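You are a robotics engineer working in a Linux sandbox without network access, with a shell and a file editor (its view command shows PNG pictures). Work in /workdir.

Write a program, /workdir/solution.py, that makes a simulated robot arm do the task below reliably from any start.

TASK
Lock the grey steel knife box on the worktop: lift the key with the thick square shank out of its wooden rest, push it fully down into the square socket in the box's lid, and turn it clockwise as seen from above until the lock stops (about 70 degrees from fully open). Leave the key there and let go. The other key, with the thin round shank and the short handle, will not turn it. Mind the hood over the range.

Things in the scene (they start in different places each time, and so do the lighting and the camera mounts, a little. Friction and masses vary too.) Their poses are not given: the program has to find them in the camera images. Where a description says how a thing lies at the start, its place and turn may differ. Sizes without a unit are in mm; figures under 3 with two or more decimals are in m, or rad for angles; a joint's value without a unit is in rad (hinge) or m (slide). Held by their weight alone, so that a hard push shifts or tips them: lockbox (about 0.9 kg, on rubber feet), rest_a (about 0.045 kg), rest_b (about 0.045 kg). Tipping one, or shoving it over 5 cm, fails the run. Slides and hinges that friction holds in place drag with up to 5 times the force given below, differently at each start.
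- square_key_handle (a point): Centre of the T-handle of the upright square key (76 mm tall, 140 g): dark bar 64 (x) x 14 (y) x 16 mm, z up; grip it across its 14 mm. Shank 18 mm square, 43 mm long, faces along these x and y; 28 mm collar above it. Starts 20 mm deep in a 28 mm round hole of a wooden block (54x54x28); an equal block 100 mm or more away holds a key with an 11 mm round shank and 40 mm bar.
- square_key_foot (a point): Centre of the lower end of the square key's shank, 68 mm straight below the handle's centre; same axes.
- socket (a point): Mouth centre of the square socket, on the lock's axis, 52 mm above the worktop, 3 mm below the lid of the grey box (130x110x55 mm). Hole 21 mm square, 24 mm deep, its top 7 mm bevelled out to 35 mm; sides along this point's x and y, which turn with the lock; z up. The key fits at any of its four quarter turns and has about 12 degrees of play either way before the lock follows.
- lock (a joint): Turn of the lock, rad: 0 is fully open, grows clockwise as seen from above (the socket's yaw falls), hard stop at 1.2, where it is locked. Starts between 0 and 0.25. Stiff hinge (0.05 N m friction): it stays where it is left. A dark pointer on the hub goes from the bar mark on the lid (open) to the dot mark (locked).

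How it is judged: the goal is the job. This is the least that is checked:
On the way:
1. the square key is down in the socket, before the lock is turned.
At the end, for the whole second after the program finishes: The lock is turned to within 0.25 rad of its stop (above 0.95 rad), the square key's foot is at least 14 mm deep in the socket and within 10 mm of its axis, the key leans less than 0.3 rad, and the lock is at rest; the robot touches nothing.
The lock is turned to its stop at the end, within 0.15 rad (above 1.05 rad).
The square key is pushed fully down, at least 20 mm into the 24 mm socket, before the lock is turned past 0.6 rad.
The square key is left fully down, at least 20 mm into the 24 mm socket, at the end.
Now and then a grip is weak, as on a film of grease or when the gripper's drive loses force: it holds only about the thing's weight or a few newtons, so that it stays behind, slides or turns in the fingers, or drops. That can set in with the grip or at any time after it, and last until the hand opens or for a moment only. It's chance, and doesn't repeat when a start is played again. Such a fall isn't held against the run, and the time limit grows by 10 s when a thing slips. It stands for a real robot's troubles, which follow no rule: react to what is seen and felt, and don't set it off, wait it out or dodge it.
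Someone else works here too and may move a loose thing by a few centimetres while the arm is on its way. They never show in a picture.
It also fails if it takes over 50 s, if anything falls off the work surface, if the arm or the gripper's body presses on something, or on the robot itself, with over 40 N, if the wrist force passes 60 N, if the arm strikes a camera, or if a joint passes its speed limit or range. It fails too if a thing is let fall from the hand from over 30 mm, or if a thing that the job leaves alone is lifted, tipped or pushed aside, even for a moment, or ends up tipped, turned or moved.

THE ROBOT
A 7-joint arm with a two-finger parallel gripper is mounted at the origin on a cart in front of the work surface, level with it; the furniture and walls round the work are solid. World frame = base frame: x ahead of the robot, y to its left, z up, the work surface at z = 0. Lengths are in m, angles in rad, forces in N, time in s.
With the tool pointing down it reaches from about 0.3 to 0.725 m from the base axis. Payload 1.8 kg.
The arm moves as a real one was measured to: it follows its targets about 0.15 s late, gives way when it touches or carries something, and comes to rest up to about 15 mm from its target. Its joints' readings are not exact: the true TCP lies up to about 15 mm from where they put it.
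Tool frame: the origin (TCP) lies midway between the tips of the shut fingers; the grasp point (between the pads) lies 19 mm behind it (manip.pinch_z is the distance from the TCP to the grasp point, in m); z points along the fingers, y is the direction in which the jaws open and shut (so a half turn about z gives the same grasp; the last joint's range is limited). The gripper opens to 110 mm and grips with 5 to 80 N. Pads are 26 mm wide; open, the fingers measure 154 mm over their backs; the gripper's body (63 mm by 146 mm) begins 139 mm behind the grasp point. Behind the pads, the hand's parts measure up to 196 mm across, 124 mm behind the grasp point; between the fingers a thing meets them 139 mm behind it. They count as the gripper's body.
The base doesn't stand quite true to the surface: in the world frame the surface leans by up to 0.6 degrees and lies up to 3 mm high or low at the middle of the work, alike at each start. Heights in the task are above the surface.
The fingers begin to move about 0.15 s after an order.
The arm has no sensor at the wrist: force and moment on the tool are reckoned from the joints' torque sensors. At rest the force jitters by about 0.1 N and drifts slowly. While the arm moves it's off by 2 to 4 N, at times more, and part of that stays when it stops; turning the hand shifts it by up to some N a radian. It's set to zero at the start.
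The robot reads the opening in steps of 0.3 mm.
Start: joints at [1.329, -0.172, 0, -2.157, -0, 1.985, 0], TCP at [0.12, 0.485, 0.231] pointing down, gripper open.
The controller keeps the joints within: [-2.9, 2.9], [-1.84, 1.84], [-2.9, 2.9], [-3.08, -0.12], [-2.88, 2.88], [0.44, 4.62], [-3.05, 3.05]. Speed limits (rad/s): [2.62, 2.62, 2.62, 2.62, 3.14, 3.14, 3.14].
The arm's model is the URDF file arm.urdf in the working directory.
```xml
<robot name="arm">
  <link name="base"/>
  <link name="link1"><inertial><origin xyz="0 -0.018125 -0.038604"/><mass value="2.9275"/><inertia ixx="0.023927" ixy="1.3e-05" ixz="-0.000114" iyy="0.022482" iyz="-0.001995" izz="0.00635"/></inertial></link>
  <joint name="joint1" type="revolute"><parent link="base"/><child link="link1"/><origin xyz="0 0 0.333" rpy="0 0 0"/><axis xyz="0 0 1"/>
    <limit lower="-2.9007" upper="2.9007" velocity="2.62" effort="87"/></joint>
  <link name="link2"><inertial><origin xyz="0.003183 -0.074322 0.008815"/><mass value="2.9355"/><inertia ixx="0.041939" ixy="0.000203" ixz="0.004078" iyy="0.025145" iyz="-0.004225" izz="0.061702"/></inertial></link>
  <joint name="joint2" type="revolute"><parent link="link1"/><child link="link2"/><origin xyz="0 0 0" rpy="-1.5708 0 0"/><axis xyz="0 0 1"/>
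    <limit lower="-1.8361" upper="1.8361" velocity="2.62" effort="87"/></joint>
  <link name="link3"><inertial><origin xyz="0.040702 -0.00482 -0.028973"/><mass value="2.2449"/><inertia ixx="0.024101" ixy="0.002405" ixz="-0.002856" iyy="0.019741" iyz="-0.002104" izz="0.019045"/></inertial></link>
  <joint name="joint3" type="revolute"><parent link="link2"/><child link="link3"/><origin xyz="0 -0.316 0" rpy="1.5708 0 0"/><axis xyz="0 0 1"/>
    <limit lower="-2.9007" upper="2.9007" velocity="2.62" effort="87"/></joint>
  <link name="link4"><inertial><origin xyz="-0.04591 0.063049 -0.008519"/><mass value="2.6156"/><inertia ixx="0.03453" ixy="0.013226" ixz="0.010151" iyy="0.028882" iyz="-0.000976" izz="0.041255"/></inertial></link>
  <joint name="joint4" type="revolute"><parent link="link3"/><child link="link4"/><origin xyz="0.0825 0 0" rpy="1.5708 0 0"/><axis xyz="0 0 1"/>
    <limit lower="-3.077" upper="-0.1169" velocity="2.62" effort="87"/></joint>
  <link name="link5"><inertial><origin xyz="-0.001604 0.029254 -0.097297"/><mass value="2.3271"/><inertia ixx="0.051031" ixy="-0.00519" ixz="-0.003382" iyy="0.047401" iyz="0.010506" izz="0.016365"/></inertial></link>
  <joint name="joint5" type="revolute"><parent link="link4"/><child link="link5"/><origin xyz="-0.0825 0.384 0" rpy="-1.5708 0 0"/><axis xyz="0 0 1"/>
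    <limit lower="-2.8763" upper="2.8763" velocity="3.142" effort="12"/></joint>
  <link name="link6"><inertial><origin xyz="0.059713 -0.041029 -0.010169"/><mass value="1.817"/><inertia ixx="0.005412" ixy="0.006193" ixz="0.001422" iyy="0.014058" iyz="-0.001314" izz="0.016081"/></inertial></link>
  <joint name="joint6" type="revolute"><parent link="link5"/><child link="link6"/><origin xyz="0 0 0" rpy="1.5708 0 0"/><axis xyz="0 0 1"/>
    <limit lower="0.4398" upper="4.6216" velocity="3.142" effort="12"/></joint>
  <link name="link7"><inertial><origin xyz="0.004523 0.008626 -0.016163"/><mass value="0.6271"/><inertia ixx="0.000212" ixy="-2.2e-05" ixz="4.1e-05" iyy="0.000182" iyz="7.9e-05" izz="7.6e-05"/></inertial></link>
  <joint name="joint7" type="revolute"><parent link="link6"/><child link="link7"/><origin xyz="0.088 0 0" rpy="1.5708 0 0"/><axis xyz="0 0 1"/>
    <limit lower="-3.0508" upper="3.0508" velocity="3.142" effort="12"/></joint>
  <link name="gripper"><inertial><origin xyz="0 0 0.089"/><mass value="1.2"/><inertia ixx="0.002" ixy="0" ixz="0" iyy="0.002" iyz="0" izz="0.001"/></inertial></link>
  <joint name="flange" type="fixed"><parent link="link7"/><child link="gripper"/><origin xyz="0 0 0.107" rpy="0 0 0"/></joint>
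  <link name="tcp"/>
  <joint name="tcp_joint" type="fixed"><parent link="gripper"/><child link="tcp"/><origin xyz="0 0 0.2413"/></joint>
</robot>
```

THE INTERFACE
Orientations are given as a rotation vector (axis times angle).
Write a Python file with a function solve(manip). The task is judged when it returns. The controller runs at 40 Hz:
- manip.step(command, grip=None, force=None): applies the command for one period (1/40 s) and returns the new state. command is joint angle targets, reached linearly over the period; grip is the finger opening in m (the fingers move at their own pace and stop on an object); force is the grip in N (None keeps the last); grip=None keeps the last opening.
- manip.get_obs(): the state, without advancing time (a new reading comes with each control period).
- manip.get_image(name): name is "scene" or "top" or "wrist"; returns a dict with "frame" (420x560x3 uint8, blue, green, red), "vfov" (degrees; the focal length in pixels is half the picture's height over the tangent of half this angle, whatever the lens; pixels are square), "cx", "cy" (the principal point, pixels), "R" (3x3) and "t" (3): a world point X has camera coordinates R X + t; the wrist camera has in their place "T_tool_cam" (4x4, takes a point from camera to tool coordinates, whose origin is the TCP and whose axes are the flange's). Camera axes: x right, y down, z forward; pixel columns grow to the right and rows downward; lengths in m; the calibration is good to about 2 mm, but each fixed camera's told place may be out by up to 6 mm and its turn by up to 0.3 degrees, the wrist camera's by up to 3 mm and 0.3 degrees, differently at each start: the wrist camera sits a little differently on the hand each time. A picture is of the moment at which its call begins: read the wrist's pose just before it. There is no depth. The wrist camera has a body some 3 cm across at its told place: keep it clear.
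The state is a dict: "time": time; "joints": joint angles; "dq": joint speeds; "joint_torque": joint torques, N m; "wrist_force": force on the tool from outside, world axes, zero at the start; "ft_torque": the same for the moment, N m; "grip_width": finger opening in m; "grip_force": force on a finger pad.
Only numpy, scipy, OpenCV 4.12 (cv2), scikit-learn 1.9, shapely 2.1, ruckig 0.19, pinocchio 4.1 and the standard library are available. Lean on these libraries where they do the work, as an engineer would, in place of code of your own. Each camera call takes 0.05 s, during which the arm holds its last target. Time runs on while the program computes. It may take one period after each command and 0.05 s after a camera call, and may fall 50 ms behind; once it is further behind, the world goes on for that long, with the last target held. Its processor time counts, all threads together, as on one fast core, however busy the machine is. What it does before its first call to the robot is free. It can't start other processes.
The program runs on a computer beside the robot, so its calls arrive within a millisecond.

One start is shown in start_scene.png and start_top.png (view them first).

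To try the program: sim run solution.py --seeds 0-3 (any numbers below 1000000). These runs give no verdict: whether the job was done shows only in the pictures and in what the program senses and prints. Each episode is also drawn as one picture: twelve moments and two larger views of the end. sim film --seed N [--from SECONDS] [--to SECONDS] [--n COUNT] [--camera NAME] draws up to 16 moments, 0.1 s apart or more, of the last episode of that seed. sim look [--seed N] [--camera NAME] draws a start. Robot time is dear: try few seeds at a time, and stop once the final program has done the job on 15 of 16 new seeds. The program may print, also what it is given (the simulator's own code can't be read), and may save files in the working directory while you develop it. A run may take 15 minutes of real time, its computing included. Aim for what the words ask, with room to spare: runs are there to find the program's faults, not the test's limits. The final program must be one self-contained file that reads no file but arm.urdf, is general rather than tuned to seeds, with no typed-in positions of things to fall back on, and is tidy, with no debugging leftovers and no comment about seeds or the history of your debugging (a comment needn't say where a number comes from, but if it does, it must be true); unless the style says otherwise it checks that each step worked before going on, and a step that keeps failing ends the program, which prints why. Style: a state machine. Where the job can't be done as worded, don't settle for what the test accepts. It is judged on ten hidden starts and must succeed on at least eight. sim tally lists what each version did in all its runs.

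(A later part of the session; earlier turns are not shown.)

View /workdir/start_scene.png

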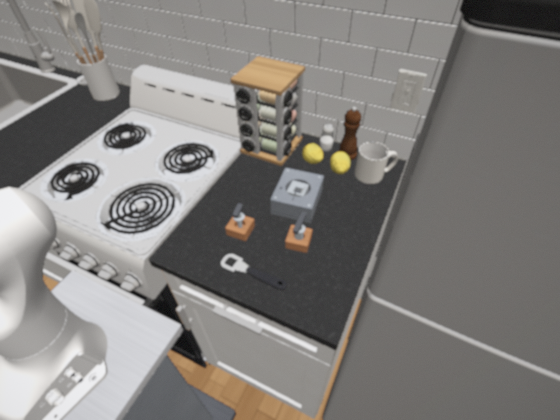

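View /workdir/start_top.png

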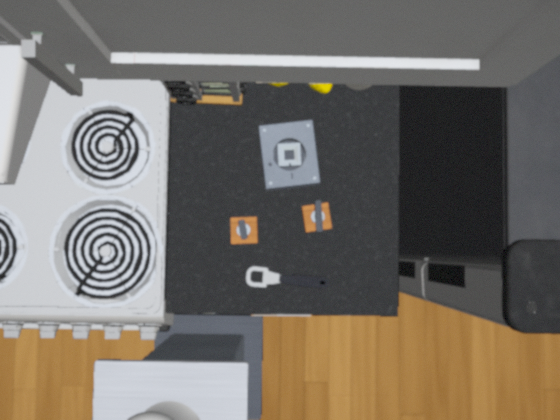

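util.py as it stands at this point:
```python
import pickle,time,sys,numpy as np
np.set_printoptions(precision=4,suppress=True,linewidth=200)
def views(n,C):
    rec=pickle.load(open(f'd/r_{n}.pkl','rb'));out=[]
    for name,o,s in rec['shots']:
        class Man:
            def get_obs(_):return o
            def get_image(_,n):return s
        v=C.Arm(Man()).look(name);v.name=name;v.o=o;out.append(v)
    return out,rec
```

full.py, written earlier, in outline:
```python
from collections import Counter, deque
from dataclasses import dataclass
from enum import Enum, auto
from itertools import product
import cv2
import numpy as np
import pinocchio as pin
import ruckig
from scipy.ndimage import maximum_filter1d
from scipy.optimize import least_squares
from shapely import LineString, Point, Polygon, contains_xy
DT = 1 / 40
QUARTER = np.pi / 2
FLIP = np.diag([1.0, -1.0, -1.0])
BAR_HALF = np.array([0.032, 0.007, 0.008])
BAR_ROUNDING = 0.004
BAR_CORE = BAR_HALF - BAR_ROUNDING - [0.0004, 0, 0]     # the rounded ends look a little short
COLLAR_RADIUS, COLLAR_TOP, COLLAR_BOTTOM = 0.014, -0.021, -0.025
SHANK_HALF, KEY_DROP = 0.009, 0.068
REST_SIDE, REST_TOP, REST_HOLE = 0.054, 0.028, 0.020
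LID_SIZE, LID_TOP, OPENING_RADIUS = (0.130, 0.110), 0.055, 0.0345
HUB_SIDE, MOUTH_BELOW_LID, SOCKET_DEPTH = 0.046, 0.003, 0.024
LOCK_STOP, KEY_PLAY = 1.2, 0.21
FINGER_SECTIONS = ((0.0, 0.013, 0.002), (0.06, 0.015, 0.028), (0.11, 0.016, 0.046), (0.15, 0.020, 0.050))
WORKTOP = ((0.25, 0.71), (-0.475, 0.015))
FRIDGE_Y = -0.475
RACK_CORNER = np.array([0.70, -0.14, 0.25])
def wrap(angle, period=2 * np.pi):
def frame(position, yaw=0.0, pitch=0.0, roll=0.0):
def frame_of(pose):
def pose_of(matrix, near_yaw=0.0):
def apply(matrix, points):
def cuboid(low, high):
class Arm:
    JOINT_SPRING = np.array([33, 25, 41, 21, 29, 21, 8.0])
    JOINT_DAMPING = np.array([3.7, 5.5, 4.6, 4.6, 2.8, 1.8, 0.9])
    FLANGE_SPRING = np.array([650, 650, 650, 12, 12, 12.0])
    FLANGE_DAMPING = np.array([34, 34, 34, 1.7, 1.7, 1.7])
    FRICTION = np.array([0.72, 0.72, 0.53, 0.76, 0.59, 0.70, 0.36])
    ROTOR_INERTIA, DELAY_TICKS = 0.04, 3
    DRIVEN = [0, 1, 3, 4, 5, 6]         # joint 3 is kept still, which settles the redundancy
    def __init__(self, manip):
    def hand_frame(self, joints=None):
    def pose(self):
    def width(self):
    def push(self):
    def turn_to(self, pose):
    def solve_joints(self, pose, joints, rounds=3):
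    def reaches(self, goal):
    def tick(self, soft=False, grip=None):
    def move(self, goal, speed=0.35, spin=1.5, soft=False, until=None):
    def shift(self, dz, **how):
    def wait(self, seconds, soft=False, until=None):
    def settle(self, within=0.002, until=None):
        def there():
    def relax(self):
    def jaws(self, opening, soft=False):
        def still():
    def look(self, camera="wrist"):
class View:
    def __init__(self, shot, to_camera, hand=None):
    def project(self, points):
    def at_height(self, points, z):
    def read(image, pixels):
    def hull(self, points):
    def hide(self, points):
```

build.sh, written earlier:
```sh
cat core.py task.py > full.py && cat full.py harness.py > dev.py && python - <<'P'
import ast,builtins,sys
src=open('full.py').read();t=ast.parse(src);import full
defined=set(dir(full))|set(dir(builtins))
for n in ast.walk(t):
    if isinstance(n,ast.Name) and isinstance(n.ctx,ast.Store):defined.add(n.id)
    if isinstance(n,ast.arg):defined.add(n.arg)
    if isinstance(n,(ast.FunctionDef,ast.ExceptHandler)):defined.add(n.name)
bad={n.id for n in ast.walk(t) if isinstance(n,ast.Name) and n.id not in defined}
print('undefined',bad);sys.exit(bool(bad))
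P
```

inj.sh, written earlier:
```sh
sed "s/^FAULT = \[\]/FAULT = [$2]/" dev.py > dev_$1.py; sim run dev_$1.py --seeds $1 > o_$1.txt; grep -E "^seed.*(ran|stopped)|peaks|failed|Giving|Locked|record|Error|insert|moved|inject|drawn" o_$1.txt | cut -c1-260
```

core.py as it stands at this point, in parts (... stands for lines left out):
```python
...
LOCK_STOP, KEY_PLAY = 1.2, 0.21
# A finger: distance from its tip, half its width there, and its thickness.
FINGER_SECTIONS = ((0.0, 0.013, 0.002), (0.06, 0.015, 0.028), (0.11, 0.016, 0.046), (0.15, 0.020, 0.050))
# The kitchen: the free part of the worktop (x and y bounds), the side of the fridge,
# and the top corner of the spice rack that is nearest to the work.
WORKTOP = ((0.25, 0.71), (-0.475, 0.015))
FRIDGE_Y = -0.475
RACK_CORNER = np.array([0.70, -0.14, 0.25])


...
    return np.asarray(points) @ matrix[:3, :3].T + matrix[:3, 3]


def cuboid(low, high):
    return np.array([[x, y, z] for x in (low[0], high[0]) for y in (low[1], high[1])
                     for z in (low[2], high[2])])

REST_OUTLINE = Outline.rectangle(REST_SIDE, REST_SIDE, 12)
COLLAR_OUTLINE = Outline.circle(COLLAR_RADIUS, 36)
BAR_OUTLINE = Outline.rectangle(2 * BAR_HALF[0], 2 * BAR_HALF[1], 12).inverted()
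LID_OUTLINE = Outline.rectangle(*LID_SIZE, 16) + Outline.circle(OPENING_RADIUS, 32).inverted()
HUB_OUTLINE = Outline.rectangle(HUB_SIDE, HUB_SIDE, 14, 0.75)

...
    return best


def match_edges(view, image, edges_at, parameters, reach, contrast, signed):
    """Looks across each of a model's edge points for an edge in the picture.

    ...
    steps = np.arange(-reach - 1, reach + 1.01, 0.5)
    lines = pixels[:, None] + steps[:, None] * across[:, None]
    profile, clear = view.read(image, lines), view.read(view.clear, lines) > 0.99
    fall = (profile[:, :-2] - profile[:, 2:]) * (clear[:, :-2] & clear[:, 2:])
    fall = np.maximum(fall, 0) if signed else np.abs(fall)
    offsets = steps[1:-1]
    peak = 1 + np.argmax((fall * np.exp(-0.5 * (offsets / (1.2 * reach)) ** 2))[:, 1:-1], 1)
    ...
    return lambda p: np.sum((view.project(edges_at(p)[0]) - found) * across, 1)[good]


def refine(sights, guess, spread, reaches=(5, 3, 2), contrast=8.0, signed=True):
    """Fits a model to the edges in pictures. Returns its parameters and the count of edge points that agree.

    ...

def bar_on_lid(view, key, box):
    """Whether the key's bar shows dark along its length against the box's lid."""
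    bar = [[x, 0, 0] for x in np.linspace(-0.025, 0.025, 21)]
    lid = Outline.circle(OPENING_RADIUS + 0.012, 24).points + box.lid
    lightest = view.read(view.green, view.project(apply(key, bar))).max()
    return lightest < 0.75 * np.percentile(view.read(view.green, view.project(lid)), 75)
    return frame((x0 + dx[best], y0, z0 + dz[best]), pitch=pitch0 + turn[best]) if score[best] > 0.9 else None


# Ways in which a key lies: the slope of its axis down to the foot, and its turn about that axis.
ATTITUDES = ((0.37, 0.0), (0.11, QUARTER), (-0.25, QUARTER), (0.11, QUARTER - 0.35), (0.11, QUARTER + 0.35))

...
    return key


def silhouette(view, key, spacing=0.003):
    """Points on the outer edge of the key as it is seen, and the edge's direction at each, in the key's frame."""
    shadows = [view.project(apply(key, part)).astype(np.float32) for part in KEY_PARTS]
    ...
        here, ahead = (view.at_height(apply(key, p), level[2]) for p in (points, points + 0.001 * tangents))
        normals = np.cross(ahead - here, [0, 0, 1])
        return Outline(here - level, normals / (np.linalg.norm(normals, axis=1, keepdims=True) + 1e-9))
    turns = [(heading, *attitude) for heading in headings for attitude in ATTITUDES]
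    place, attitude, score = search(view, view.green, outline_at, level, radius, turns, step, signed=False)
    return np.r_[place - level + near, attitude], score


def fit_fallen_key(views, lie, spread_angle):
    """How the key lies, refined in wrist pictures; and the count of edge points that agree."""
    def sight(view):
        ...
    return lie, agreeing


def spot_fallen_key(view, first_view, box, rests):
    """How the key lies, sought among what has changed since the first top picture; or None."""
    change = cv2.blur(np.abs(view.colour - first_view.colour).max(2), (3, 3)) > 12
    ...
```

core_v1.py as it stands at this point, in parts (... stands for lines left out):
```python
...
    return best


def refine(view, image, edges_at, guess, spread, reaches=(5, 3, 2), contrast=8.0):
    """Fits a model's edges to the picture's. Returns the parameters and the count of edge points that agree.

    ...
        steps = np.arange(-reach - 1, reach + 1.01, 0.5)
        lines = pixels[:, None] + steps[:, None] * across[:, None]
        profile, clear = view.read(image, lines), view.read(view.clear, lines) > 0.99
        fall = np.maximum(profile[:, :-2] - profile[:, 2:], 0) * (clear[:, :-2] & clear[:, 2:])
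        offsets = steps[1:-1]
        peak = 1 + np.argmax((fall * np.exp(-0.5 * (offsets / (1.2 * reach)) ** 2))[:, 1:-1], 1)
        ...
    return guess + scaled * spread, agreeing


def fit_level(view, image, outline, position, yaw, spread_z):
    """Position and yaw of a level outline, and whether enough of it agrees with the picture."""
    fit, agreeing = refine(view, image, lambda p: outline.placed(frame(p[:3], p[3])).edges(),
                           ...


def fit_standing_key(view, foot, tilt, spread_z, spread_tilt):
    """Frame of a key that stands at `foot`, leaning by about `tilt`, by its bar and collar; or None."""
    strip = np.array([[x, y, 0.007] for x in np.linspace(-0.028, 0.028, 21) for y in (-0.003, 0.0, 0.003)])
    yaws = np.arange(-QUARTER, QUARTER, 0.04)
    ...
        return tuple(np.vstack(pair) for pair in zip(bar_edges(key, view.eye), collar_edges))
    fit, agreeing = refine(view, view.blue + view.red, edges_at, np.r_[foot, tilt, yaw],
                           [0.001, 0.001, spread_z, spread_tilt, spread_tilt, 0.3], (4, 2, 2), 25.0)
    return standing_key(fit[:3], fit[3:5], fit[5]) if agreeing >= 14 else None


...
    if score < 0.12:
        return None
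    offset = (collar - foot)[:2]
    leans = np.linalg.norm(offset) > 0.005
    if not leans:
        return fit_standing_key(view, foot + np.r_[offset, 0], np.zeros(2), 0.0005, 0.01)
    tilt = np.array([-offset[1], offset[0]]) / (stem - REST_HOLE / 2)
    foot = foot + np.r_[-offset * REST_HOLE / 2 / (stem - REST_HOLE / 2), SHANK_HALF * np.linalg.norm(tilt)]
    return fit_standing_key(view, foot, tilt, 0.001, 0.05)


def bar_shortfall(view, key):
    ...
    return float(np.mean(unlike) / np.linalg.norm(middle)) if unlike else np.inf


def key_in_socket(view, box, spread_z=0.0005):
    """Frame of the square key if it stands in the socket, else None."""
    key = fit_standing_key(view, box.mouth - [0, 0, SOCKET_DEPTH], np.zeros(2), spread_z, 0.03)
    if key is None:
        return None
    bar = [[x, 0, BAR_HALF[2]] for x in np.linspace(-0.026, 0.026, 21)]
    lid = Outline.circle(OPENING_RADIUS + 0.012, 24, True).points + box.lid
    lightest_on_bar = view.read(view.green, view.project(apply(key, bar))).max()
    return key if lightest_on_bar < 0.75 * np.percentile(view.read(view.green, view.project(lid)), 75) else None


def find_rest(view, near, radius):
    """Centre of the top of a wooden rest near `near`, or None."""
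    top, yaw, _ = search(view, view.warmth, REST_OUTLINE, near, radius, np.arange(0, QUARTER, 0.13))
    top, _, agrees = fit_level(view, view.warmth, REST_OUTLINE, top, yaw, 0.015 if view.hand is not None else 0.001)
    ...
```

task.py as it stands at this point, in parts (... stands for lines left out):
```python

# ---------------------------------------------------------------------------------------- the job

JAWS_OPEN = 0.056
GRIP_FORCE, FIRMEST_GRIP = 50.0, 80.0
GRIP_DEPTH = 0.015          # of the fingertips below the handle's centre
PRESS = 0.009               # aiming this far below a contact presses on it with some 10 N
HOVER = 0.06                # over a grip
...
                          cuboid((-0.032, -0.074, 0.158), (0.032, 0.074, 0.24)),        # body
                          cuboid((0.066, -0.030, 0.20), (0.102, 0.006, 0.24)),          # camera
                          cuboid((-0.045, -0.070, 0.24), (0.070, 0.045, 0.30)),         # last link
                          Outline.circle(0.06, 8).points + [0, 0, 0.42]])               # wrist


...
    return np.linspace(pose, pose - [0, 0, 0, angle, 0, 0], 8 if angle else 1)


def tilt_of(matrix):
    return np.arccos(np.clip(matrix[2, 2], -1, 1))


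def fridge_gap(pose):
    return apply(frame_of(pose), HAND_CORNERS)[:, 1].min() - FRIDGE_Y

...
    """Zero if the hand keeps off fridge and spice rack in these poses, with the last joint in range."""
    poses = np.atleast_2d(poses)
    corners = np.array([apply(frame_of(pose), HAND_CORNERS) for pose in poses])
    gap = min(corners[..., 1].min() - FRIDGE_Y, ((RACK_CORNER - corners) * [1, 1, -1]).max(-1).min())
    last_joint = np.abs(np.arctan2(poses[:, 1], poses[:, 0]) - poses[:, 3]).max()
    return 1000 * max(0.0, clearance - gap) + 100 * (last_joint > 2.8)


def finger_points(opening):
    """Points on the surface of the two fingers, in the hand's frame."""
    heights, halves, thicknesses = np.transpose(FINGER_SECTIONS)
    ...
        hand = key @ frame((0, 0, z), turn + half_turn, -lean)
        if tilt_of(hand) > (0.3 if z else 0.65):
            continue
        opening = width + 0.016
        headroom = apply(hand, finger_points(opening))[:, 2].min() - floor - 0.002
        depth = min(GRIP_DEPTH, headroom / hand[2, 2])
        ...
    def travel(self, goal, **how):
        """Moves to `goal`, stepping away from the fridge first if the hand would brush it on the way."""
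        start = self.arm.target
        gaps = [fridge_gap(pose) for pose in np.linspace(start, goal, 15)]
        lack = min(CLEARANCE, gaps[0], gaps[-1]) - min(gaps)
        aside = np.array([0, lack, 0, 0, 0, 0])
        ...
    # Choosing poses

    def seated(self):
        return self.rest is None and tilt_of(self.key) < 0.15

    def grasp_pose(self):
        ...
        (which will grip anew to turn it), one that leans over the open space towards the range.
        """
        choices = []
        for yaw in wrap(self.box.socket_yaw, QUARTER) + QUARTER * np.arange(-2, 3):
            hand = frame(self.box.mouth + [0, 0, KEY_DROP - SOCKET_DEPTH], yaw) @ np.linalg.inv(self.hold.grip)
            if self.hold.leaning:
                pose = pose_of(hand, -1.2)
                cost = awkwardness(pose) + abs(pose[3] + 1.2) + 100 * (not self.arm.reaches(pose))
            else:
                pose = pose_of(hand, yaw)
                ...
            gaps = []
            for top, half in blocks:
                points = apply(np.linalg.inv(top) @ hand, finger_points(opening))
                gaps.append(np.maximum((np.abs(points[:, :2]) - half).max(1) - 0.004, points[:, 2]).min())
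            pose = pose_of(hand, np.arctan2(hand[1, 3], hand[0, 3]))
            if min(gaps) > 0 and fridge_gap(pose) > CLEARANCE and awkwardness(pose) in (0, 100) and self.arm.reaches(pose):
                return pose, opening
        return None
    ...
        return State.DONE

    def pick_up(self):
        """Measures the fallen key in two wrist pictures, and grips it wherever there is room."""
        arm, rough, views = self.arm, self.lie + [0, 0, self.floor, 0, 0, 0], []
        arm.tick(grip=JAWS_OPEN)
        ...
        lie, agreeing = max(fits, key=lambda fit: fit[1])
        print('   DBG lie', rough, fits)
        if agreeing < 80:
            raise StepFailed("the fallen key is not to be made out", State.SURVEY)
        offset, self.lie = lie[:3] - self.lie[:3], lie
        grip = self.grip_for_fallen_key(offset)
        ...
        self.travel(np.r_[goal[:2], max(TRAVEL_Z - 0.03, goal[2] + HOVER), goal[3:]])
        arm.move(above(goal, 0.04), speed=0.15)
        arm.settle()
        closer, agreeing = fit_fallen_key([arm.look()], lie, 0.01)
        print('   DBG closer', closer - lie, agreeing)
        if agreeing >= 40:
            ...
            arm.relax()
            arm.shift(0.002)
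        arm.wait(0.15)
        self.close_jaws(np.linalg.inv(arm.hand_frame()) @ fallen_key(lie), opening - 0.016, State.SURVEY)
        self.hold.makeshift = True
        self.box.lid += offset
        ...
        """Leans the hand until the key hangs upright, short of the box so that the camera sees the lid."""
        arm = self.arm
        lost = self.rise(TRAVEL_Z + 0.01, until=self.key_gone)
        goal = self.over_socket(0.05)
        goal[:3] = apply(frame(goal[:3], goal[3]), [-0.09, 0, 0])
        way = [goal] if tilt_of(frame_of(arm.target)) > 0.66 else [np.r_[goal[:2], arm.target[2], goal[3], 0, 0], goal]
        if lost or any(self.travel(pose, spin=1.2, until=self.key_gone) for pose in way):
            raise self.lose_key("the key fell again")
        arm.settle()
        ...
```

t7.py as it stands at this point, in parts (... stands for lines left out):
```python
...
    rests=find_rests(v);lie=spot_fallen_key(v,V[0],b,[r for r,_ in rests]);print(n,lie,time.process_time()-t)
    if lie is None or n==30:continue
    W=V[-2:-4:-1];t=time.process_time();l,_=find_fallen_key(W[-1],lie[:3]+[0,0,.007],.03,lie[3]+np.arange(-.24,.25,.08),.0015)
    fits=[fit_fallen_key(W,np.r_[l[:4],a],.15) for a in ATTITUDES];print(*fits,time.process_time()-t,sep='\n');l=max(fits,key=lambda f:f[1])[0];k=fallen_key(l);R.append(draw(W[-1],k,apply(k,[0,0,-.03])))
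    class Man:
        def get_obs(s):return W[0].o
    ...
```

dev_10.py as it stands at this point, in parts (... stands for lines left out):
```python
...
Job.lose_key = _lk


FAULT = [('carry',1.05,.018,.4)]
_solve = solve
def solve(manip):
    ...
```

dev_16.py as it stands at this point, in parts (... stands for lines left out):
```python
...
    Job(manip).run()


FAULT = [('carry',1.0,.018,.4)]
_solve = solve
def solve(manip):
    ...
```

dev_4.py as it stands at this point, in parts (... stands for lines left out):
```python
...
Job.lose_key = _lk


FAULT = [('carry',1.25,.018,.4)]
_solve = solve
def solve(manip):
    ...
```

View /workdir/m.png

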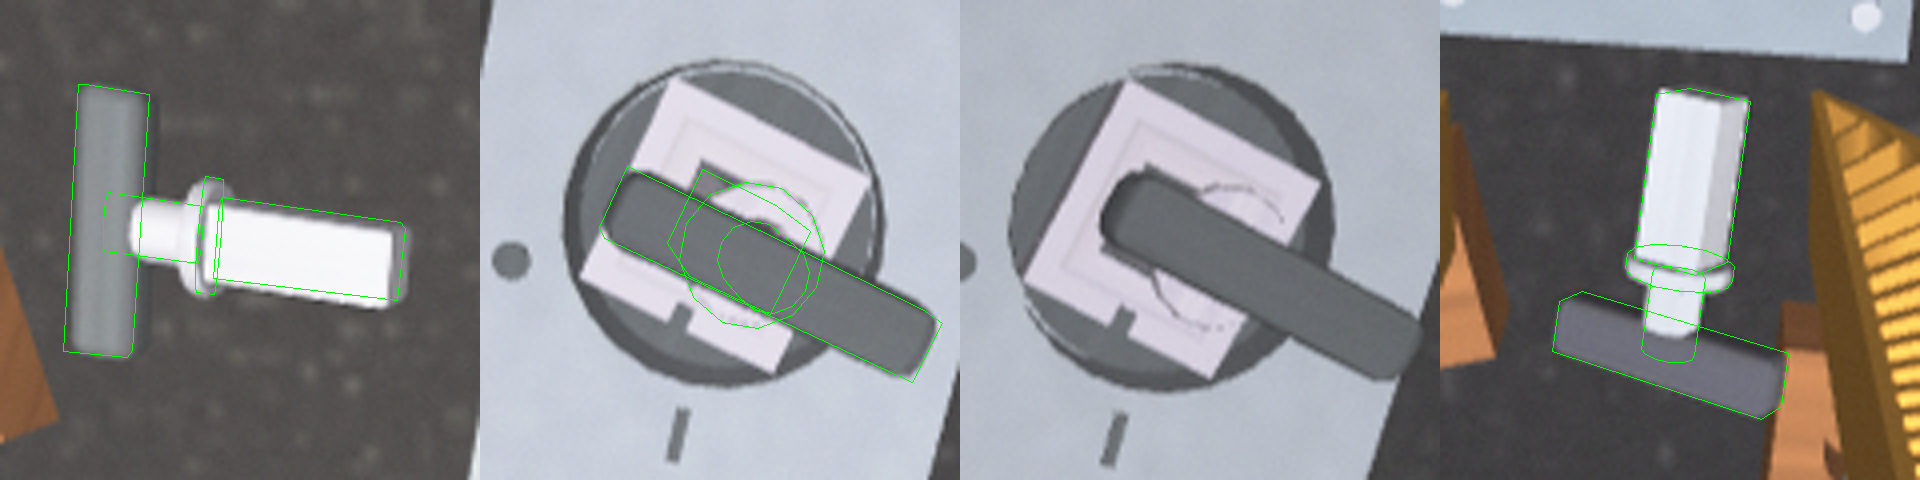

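```bash
cd /workdir; python - <<'E'
s=open('core.py').read()
a=s.index("def match_edges");b=s.index("def fit_level")
o=open('core_v1.py').read();r=o[o.index("def refine("):o.index("def fit_level")]
r=r.replace("contrast=8.0):","contrast=8.0, signed=True):").replace("        fall = np.maximum(profile[:, :-2] - profile[:, 2:], 0) * (clear[:, :-2] & clear[:, 2:])","        fall = (profile[:, :-2] - profile[:, 2:]) * (clear[:, :-2] & clear[:, 2:])\n        fall = np.maximum(fall, 0) if signed else np.abs(fall)")
s=s[:a]+r+s[b:]
import re
s=re.sub(r"refine\(\[\((.*)\)\],",r"refine(\1,",s)
s=s.replace("BAR_OUTLINE = Outline.rectangle(2 * BAR_HALF[0], 2 * BAR_HALF[1], 12).inverted()\n","")
s=s.replace('''by its bar and collar; or None."""''','''by its bar and collar (or None),
    and the count of edge points that agree."""''').replace("    return standing_key(fit[:3], fit[3:5], fit[5]) if agreeing >= 14 else None","    return standing_key(fit[:3], fit[3:5], fit[5]) if agreeing >= 14 else None, agreeing")
s=s.replace("0.0005, 0.01)\n","0.0005, 0.01)[0]\n").replace("tilt, 0.001, 0.05)\n","tilt, 0.001, 0.05)[0]\n")
s=s.replace("    leans = np.linalg.norm(offset) > 0.005\n    if not leans:","    if np.linalg.norm(offset) < 0.005:")
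a=s.index("def key_in_socket");b=s.index("def find_rest(")
s=s[:a]+'''def key_in_socket(view, box, spread_z=0.0005):
    """Frame of the square key if it stands in the socket, leans in it or is caught in its mouth; else None."""
    ways = Outline.circle(1.0, 8).points[:, :2]
    for depth, tilts, spread in ((SOCKET_DEPTH, [np.zeros(2)], spread_z), (SOCKET_DEPTH - 0.001, 0.14 * ways, spread_z),
                                 (SOCKET_DEPTH / 2, 0.35 * ways, 0.008)):
        fits = [fit_standing_key(view, box.mouth - [0, 0, depth], tilt, spread, 0.05) for tilt in tilts]
        fits = [(key, agreeing) for key, agreeing in fits if key is not None and bar_on_lid(view, key, box)]
        if fits:
            return max(fits, key=lambda fit: fit[1])[0]
    return None


'''+s[b:]
s=s.replace("np.linspace(-0.025, 0.025, 21)]\n    lid","np.linspace(-0.027, 0.027, 21)]\n    lid")
a=s.index("# Ways in which");b=s.index("def silhouette")
s=s[:a]+'''ROLLS = (0.0, QUARTER - 0.4, QUARTER, QUARTER + 0.4)     # of a lying key: from bar on end to bar flat


def fallen_key(lie):
    """Frame of a key that lies on its foot's edge and on its collar or bar.

    `lie` is x and y of the collar, the height of what it lies on, the foot's heading, and the roll about its axis.
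    """
    heading, roll = lie[3:]
    sag, along = KEY_CORNERS[:, :2] @ [-np.cos(roll), np.sin(roll)], KEY_CORNERS[:, 2] + KEY_DROP
    foot = along < 1e-6
    slope = np.arctan2(sag[~foot] - sag[foot].max(), along[~foot]).max()
    key = frame((0, 0, 0), heading, slope - QUARTER) @ frame((0, 0, -COLLAR_TOP), roll)
    key[:3, 3] += lie[:3] - [0, 0, apply(key, KEY_CORNERS)[:, 2].min()]
    return key


'''+s[b:]
s=s.replace('''    turns = [(heading, *attitude) for heading in headings for attitude in ATTITUDES]
    place, attitude, score = search(view, view.green, outline_at, level, radius, turns, step, signed=False)
    return np.r_[place - level + near, attitude], score
''','''    for _ in range(2):
        place, attitude, score = search(view, view.green, outline_at, level, radius,
                                        list(product(headings, ROLLS)), step, signed=False)
        lie = np.r_[place - level + near, attitude]
        bar, shank = view.read(view.green, view.project(apply(fallen_key(lie), [[0, 0, 0.003], [0, 0, -0.045]])))
        if shank > bar:
            return lie, score
        headings = attitude[0] + np.pi + np.arange(-0.3, 0.31, 0.1)     # it was found end for end
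    return lie, 0.0
''')
a=s.index("def fit_fallen_key");b=s.index("def spot_fallen_key")
s=s[:a]+'''def fit_fallen_key(view, lie, spread_roll):
    """How the key lies, refined in a wrist picture; and the count of edge points that agree."""
    for reaches in ((6, 4), (3, 2)):
        points, tangents = silhouette(view, fallen_key(lie), 0.002)

        def edges_at(p):
            key = fallen_key(p)
            placed, along = apply(key, points), tangents @ key[:3, :3].T
            return placed, along, np.cross(along, view.eye - placed)
        lie, agreeing = refine(view, view.green, edges_at, lie, [0.005, 0.005, 0.0001, 0.1, spread_roll],
                               reaches, 5.0, signed=False)
    return lie, agreeing


'''+s[b:]
open('core.py','w').write(s)
s=open('task.py').read()
a=s.index('        """Measures the fallen key');b=s.index('            raise StepFailed("the fallen key is not to be made')
s=s[:a]+'''        """Measures the fallen key with the wrist camera, and grips it wherever there is room."""
        arm, rough = self.arm, self.lie[:3] + [0, 0, self.floor]
        arm.tick(grip=JAWS_OPEN)
        self.travel(np.array([max(rough[0] - 0.06, PARK[0]), max(rough[1], FRIDGE_Y + 0.1), TRAVEL_Z, 0, 0, 0]))
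        arm.settle()
        view = arm.look()
        lie, _ = find_fallen_key(view, rough, 0.03, self.lie[3] + np.arange(-0.24, 0.25, 0.08), 0.0015)
        fits = [fit_fallen_key(view, np.r_[lie[:4], roll], 0.1) for roll in ROLLS]
        lie, agreeing = max(fits, key=lambda fit: fit[1])
        print('   DBG lie', self.lie, fits)
        if agreeing < 45:
'''+s[b:]
s=s.replace("fit_fallen_key([arm.look()], lie, 0.01)","fit_fallen_key(arm.look(), lie, 0.01)").replace("tilt_of(self.key) < 0.15","tilt_of(self.key) < 0.1").replace("- half).max(1) - 0.004","- half).max(1) - 0.003").replace("width + 0.016","width + JAW_ROOM").replace("opening - 0.016","opening - JAW_ROOM").replace("JAWS_OPEN = 0.056\n","JAWS_OPEN = 0.056\nJAW_ROOM = 0.013            # round a fallen key\n")
open('task.py','w').write(s)
s=open('t7.py').read()
s=s.replace("fit_fallen_key(W,np.r_[l[:4],a],.15) for a in ATTITUDES","fit_fallen_key(W[-1],np.r_[l[:4],a],.1) for a in ROLLS")
s+="print([fallen_key(np.r_[0,0,0,0,r])[2,[2,3]] for r in ROLLS])\n"
open('t7.py','w').write(s)
E
bash build.sh && python t7.py
```

View /workdir/m.png

```text
undefined set()
47 socket False
47 [ 0.528  -0.125   0.     -1.7016  1.1708] 0.92082523
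(array([ 0.5272, -0.138 ,  0.007 , -1.7513,  0.009 ]), 62)
(array([ 0.5257, -0.1375,  0.0069, -1.7381,  1.7113]), 121)
(array([ 0.5257, -0.1376,  0.0069, -1.7375,  1.6836]), 121)
(array([ 0.5261, -0.1367,  0.007 , -1.7155,  1.5601]), 136)
0.13565099000000003
grip (array([ 0.5252, -0.1429,  0.0123,  1.4261,  0.2573,  0.    ]), 0.041) 0.01848377000000001
[ 0.5201 -0.2699  0.0923 -1.9884 -1.2     0.    ] 31.859478973686123 True
48 socket [ 0.5659 -0.2948  0.0964  1.0486 -0.0106 -0.0032]
   [ 0.5732 -0.3082  0.0569] (array([ 0.5714, -0.3098,  0.1008,  1.1098, -0.0316, -0.0139]), 0.052690159529447556)
   [ 0.5749 -0.3074  0.0588] (array([ 0.5692, -0.3169,  0.103 ,  1.0988, -0.154 , -0.0057]), 0.007875451818108559)
49 socket False
49 [ 0.477  -0.293   0.     -0.0816  1.9708] 0.9336800589999998
(array([ 0.4829, -0.3019,  0.007 , -0.1217, -0.2703]), 94)
(array([ 0.4796, -0.3014,  0.007 , -0.1325,  1.2999]), 92)
(array([ 0.478 , -0.3019,  0.007 , -0.1861,  1.6421]), 93)
(array([ 0.4803, -0.3016,  0.0069, -0.1403,  1.9649]), 131)
0.14651282999999982
grip None 0.010376100000000221
30 socket False
30 [ 0.561 -0.272  0.     2.98   0.   ] 1.0182704399999998
46 socket False
46 None 1.3445637599999998
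[-0.0018 -0.001   0.0012 -0.1627 -0.0127  0.0177]
[-0.0017 -0.0003  0.0011 -0.1631 -0.0177  0.0113]
False
False
False
[-0.0005  0.0011 -0.0005 -1.5008 -0.012  -0.0099]
[array([0.3393, 0.0315]), array([0.0947, 0.0182]), array([0.1155, 0.0168]), array([0.0947, 0.0182])]
```

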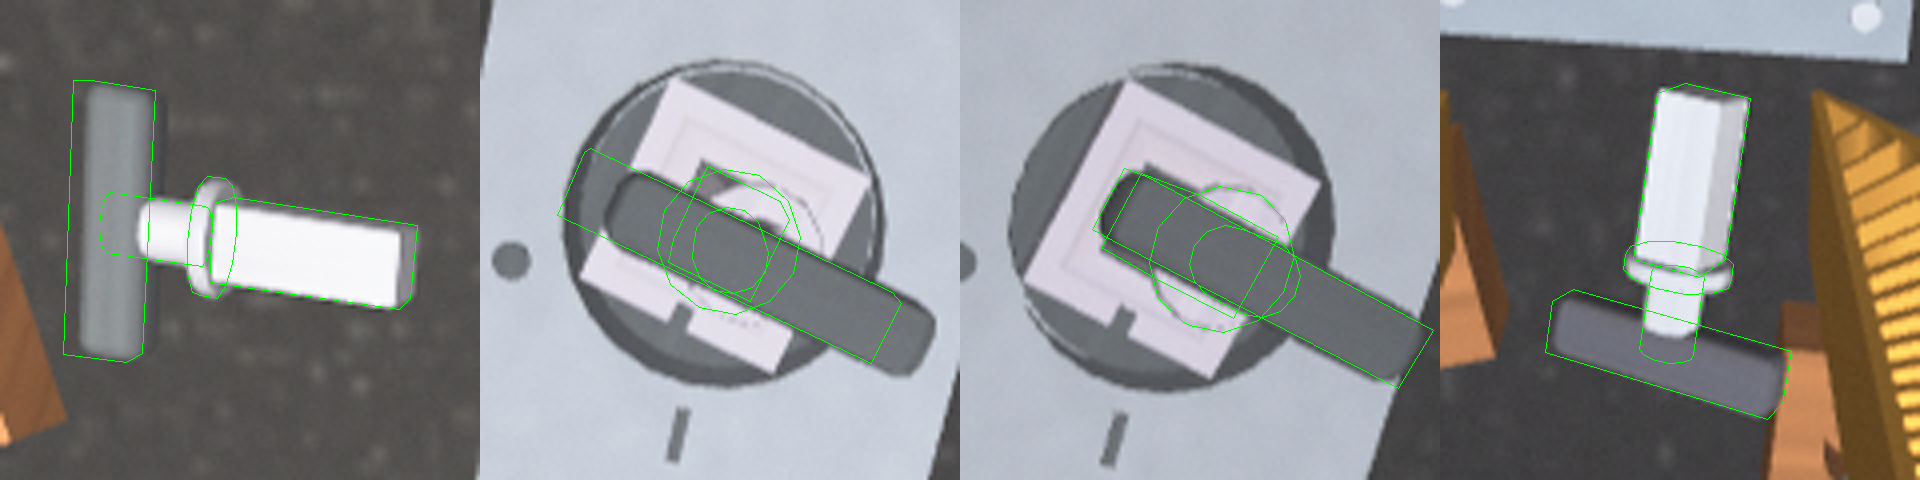

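```bash
cd /workdir; python - <<'E'
s=open('core.py').read()
a=s.index("    ways = Outline.circle(1.0, 8)");b=s.index("        if fits:\n")
s=s[:a]+'''    ways = Outline.circle(1.0, 8).points[:, :2]
    for depth, tilts, spread in ((SOCKET_DEPTH, [np.zeros(2), *(0.14 * ways)], spread_z),
                                 (SOCKET_DEPTH / 2, 0.35 * ways, 0.008)):
        fits = [fit_standing_key(view, box.mouth - [0, 0, depth], tilt, spread, 0.05) for tilt in tilts]
        fits = [(key, agreeing - 25 * tilt_of(key)) for key, agreeing in fits
                if key is not None and bar_on_lid(view, key, box)]
'''+s[b:]
s=s.replace("def cuboid(","def tilt_of(matrix):\n    return np.arccos(np.clip(matrix[2, 2], -1, 1))\n\n\ndef cuboid(")
s=s.replace('''the side of the fridge,
# and the top corner of the spice rack that is nearest to the work.''','''the side of the fridge,
# and the lower and upper bounds of the spice rack.''').replace("RACK_CORNER = np.array([0.70, -0.14, 0.25])","RACK = np.array([[0.70, -0.14, 0.0], [0.88, 0.02, 0.25]])")
open('core.py','w').write(s)
s=open('task.py').read()
s=s.replace("def tilt_of(matrix):\n    return np.arccos(np.clip(matrix[2, 2], -1, 1))\n\n\n","")
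s=s.replace("((RACK_CORNER - corners) * [1, 1, -1]).max(-1).min())","np.maximum(RACK[0] - corners, corners - RACK[1]).max(-1).min())")
s=s.replace("                          Outline.circle(0.06, 8).points + [0, 0, 0.42]])               # wrist","                          *(Outline.circle(0.06, 8).points + [0, 0, z] for z in (0.35, 0.42))])   # wrist")
s=s.replace('''        for yaw in wrap(self.box.socket_yaw, QUARTER) + QUARTER * np.arange(-2, 3):
''','''        for quarter_turns, play in product(range(-2, 3), (0.0, -0.13, 0.13) if self.hold.makeshift else (0.0,)):
            yaw = wrap(self.box.socket_yaw, QUARTER) + quarter_turns * QUARTER + play
''').replace("abs(pose[3] + 1.2) + 100","abs(pose[3] + 1.2) + 5 * abs(play) + 100")
s=s.replace('''            if min(gaps) > 0 and fridge_gap(pose) > CLEARANCE and awkwardness(pose) in (0, 100) and self.arm.reaches(pose):''','''            if min(gaps) > 0 and furniture_gap(pose) > CLEARANCE and self.arm.reaches(pose):''')
a=s.index("def fridge_gap");b=s.index("def finger_points")
s=s[:a]+'''def furniture_gap(pose):
    """How far the hand is from the fridge and the spice rack."""
    corners = apply(frame_of(pose), HAND_CORNERS)
    return min(corners[:, 1].min() - FRIDGE_Y, np.maximum(RACK[0] - corners, corners - RACK[1]).max(1).min())


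def awkwardness(poses, clearance=CLEARANCE):
    """Zero if the hand keeps off the furniture in these poses, with the last joint in range."""
    poses = np.atleast_2d(poses)
    last_joint = np.abs(np.arctan2(poses[:, 1], poses[:, 0]) - poses[:, 3]).max()
    return 1000 * max(0.0, clearance - min(map(furniture_gap, poses))) + 100 * (last_joint > 2.8)


'''+s[b:]
s=s.replace("gaps = [fridge_gap(pose) for pose in np.linspace(start, goal, 15)]","gaps = [apply(frame_of(pose), HAND_CORNERS)[:, 1].min() - FRIDGE_Y for pose in np.linspace(start, goal, 15)]")
s=s.replace('''        goal = self.over_socket(0.05)
''','''        goal = self.over_socket(0.05)
        if furniture_gap(above(goal, -0.05 - SOCKET_DEPTH)) < 0 or not arm.reaches(goal):
            raise StepFailed("there is no room to lean the hand at the box", State.SET_UPRIGHT)
''')
open('task.py','w').write(s)
E
sed -i 's/fridge_gap/furniture_gap/' t4.py; bash build.sh && python t7.py | grep -v "^(array" && { bash inj.sh 10 "('carry',1.05,.018,.4)";  bash inj.sh 16 "('carry',1.0,.018,.4)"; bash inj.sh 4 "('carry',1.25,.018,.4)"; grep -hE "DBG (pick|closer|upright|aim)|done" o_10.txt o_16.txt | cut -c1-220; }
```

```text
undefined set()
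47 socket False
47 [ 0.528  -0.125   0.     -1.7016  1.1708] 0.8382914100000001
0.1240940199999998
grip (array([ 0.5252, -0.1429,  0.0123,  1.4261,  0.2573,  0.    ]), 0.041) 0.01666541999999982
[ 0.5211 -0.2703  0.0923 -1.8584 -1.2     0.    ] 0.0 True
48 socket [ 0.561  -0.304   0.0955  1.0829 -0.1623 -0.0043]
   [ 0.5732 -0.3082  0.0569] (array([ 0.5676, -0.3171,  0.1002,  1.0984, -0.1545,  0.0014]), 0.005929852835834026)
   [ 0.5749 -0.3074  0.0588] (array([ 0.5692, -0.317 ,  0.1019,  1.0975, -0.1554, -0.0108]), 0.0066552720963954926)
49 socket False
49 [ 0.477  -0.293   0.     -0.0816  1.9708] 0.8379858090000001
0.12015370999999986
grip None 0.008708519999999886
30 socket False
30 [ 0.561 -0.272  0.     2.98   0.   ] 0.90449292
46 socket False
46 None 1.1608018099999997
[-0.0018 -0.001   0.0012 -0.1627 -0.0127  0.0177]
[-0.0017 -0.0003  0.0011 -0.1631 -0.0177  0.0113]
False
False
False
[-0.0005  0.0011 -0.0005 -1.5008 -0.012  -0.0099]
[array([0.3393, 0.0315]), array([0.0947, 0.0182]), array([0.1155, 0.0168]), array([0.0947, 0.0182])]
seed 10: ran (39.85 s, 2.83 s of it while the program computed)
  peaks (forces smoothed over 0.04 s; joint_speed as a share of its limit): {'wrist_N': 14.74, 'joint_speed': 0.82}
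    inject plan ('carry', 1.05, 0.018, 0.4)
      7.8 s  AIM failed: the key fell over the box
       DBG insert 0.016033806161662542 1.8634339171054823 [ 0.0065 -0.0007 -0.016 ] -0.006504365476841439
     26.9 s  GRASP failed: the square key is not where it was
       DBG insert 0.0233451855317634 11.06409981634487 [ 0.0001  0.0006 -0.0233] -0.008818790692444178
    Locked: the lock stands at 1.21 rad with the key fully down.
    record 50
seed 10 drawn, picture: /workdir/pics/film_53_10.png
seed 16: ran (38.88 s, 3.01 s of it while the program computed)
  peaks (forces smoothed over 0.04 s; joint_speed as a share of its limit): {'wrist_N': 9.61, 'joint_speed': 0.81}; upsets: ['lockbox was moved 20 mm at 3.6 s']
    inject plan ('carry', 1.0, 0.018, 0.4)
      7.8 s  CARRY failed: the key fell on the way
       DBG insert 0.016695928229518445 6.044028330843641 [-0.0017 -0.0004 -0.0167] -0.008842144989791148
       DBG grip moved [-0.0005  0.      0.008   0.      0.      0.    ] 0.013426 8.981524056093804
       DBG insert 0.021574370296410017 3.5379511783970887 [ 0.0014  0.     -0.0216] -0.004078259679969387
     30.9 s  INSERT failed: the key has slid in the fingers, or the grip is weak
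       DBG insert 0.024103714753769725 8.40874045909788 [ 0.0004  0.0018 -0.0241] -0.008729792542250259
    Locked: the lock stands at 1.20 rad with the key fully down.
    record 51
seed 16 drawn, picture: /workdir/pics/film_54_16.png
seed 4: ran (17.71 s, 5.93 s of it while the program computed)
  peaks (forces smoothed over 0.04 s; joint_speed as a share of its limit): {'wrist_N': 3.79, 'joint_speed': 0.59}
    inject plan ('carry', 1.25, 0.018, 0.4)
       DBG grip moved [ 0.0015  0.     -0.012   0.     -0.04    0.    ] 0.01781 0.11194099875865504
      8.3 s  AIM failed: the key fell over the box
     10.5 s  SURVEY failed: the square key is not to be seen
     11.9 s  SURVEY failed: the square key is not to be seen
     13.4 s  SURVEY failed: the square key is not to be seen
     15.0 s  SURVEY failed: the square key is not to be seen
    Giving up: SURVEY keeps failing (the square key is not to be seen).
    record 52
seed 4 drawn, picture: /workdir/pics/film_55_4.png
      0.0 s  SURVEY done
      2.8 s  APPROACH done
      4.8 s  GRASP done
      5.5 s  LIFT done
      7.2 s  CARRY done
      9.8 s  SURVEY done
       DBG pick [ 0.5157 -0.1175  0.0134  1.6417  0.4628  0.0436] 0.077
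       DBG closer [ 0.0036 -0.002  -0.     -0.0084 -0.0296] 101
     16.2 s  PICK_UP done
       DBG upright Box(lid=array([ 0.5291, -0.2666,  0.0623]), yaw=np.float64(-0.18610179224310433), socket_yaw=np.float64(-0.39836696948826933)) [ 0.4424 -0.2534  0.1694 -0.282  -0.9997 -0.0254]
     21.1 s  SET_UPRIGHT done
       DBG aim [-0.0931  0.0162  0.0466] [ 0.093  -0.0168 -0.0346  0.012   0.0006  0.0235] 0.21226517724516503
       DBG aim [-0.0005 -0.0009  0.0088] [ 0.0003  0.0011  0.0033  0.0048 -0.0048 -0.002 ] 0.21226517724516503
     22.8 s  AIM done
     26.9 s  INSERT done
     29.1 s  SURVEY done
     31.3 s  APPROACH done
     33.2 s  GRASP done
     33.9 s  INSERT done
     36.3 s  TURN done
     38.2 s  RELEASE done
     38.2 s  VERIFY done
      0.0 s  SURVEY done
      3.0 s  APPROACH done
      5.0 s  GRASP done
      5.6 s  LIFT done
     10.1 s  SURVEY done
       DBG pick [ 0.5389 -0.275   0.019  -1.0993  0.1905  0.1881] 0.077
       DBG closer [ 0.0014  0.002  -0.      0.0028  0.013 ] 102
     17.1 s  PICK_UP done
       DBG upright Box(lid=array([ 0.5917, -0.3562,  0.0585]), yaw=np.float64(-0.09553078346662816), socket_yaw=np.float64(-0.1741850778843607)) [ 0.5832 -0.2737  0.1763 -1.6286 -1.3108  0.0248]
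     20.4 s  SET_UPRIGHT done
       DBG aim [-0.0072  0.0869  0.0538] [ 0.0075 -0.0876 -0.0419  0.0133  0.0093 -0.0242] 0.07865429441773253
       DBG aim [ 0.0012 -0.0002  0.0094] [-0.0014  0.0003  0.0026 -0.0153 -0.0004  0.0116] 0.07865429441773253
     21.4 s  AIM done
     26.4 s  INSERT done
     29.6 s  GRASP done
     32.2 s  GRASP done
     32.9 s  INSERT done
     35.4 s  TURN done
     37.2 s  RELEASE done
     37.2 s  VERIFY done
```

View /workdir/pics/film_53_10.png

```bash
cd /workdir; cat > t8.py <<'E'
from util import *;import full;from full import *
V,_=views(50,full);W,_=views(52,full);U,_=views(51,full);print([(v.name,round(v.o['time'],1)) for v in V])
i=[k for k,v in enumerate(V) if 22<v.o['time']<27.5]
I=[V[k].colour.astype(np.uint8) for k in i[-3:]]+[W[-5].colour.astype(np.uint8),cv2.resize(W[-1].colour[100:240,220:407].astype(np.uint8),(560,420))]+[[u for u in U if 22<u.o['time']][0].colour.astype(np.uint8)]
cv2.imwrite('m.png',np.vstack([np.hstack(I[:3]),np.hstack(I[3:])]))
E
python t8.py
```

View /workdir/m.png

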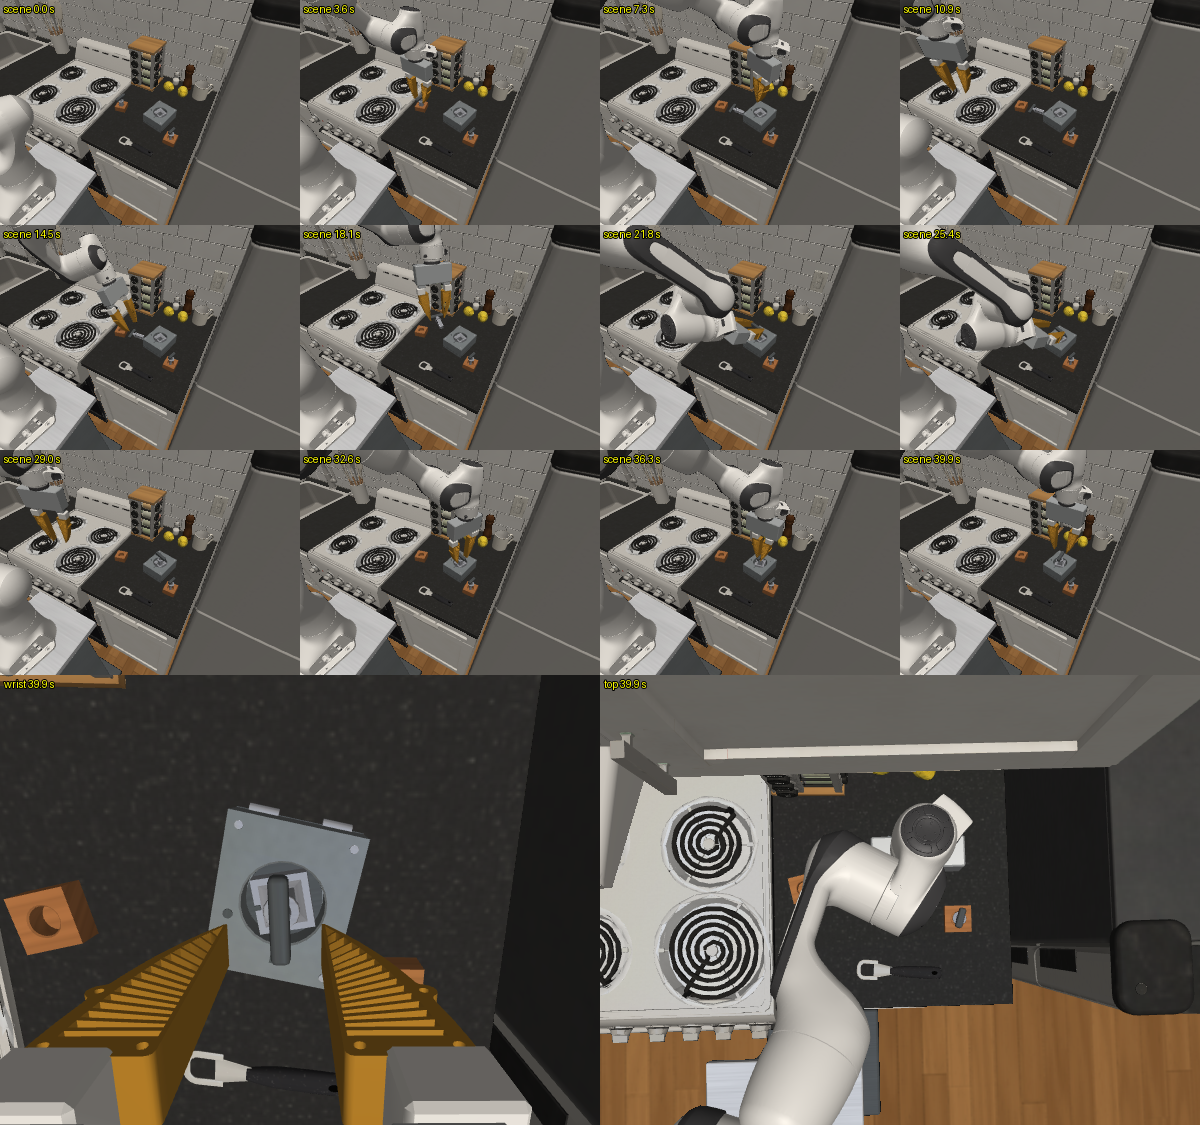

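```text
[('top', 0.0), ('wrist', 2.8), ('wrist', 4.4), ('wrist', 5.5), ('wrist', 7.2), ('top', 9.8), ('wrist', 12.3), ('wrist', 14.8), ('wrist', 21.1), ('wrist', 21.2), ('wrist', 22.8), ('wrist', 24.2), ('wrist', 26.9), ('top', 29.1), ('wrist', 31.3), ('wrist', 32.5), ('wrist', 33.9), ('wrist', 35.7), ('wrist', 36.3), ('wrist', 38.2)]
```

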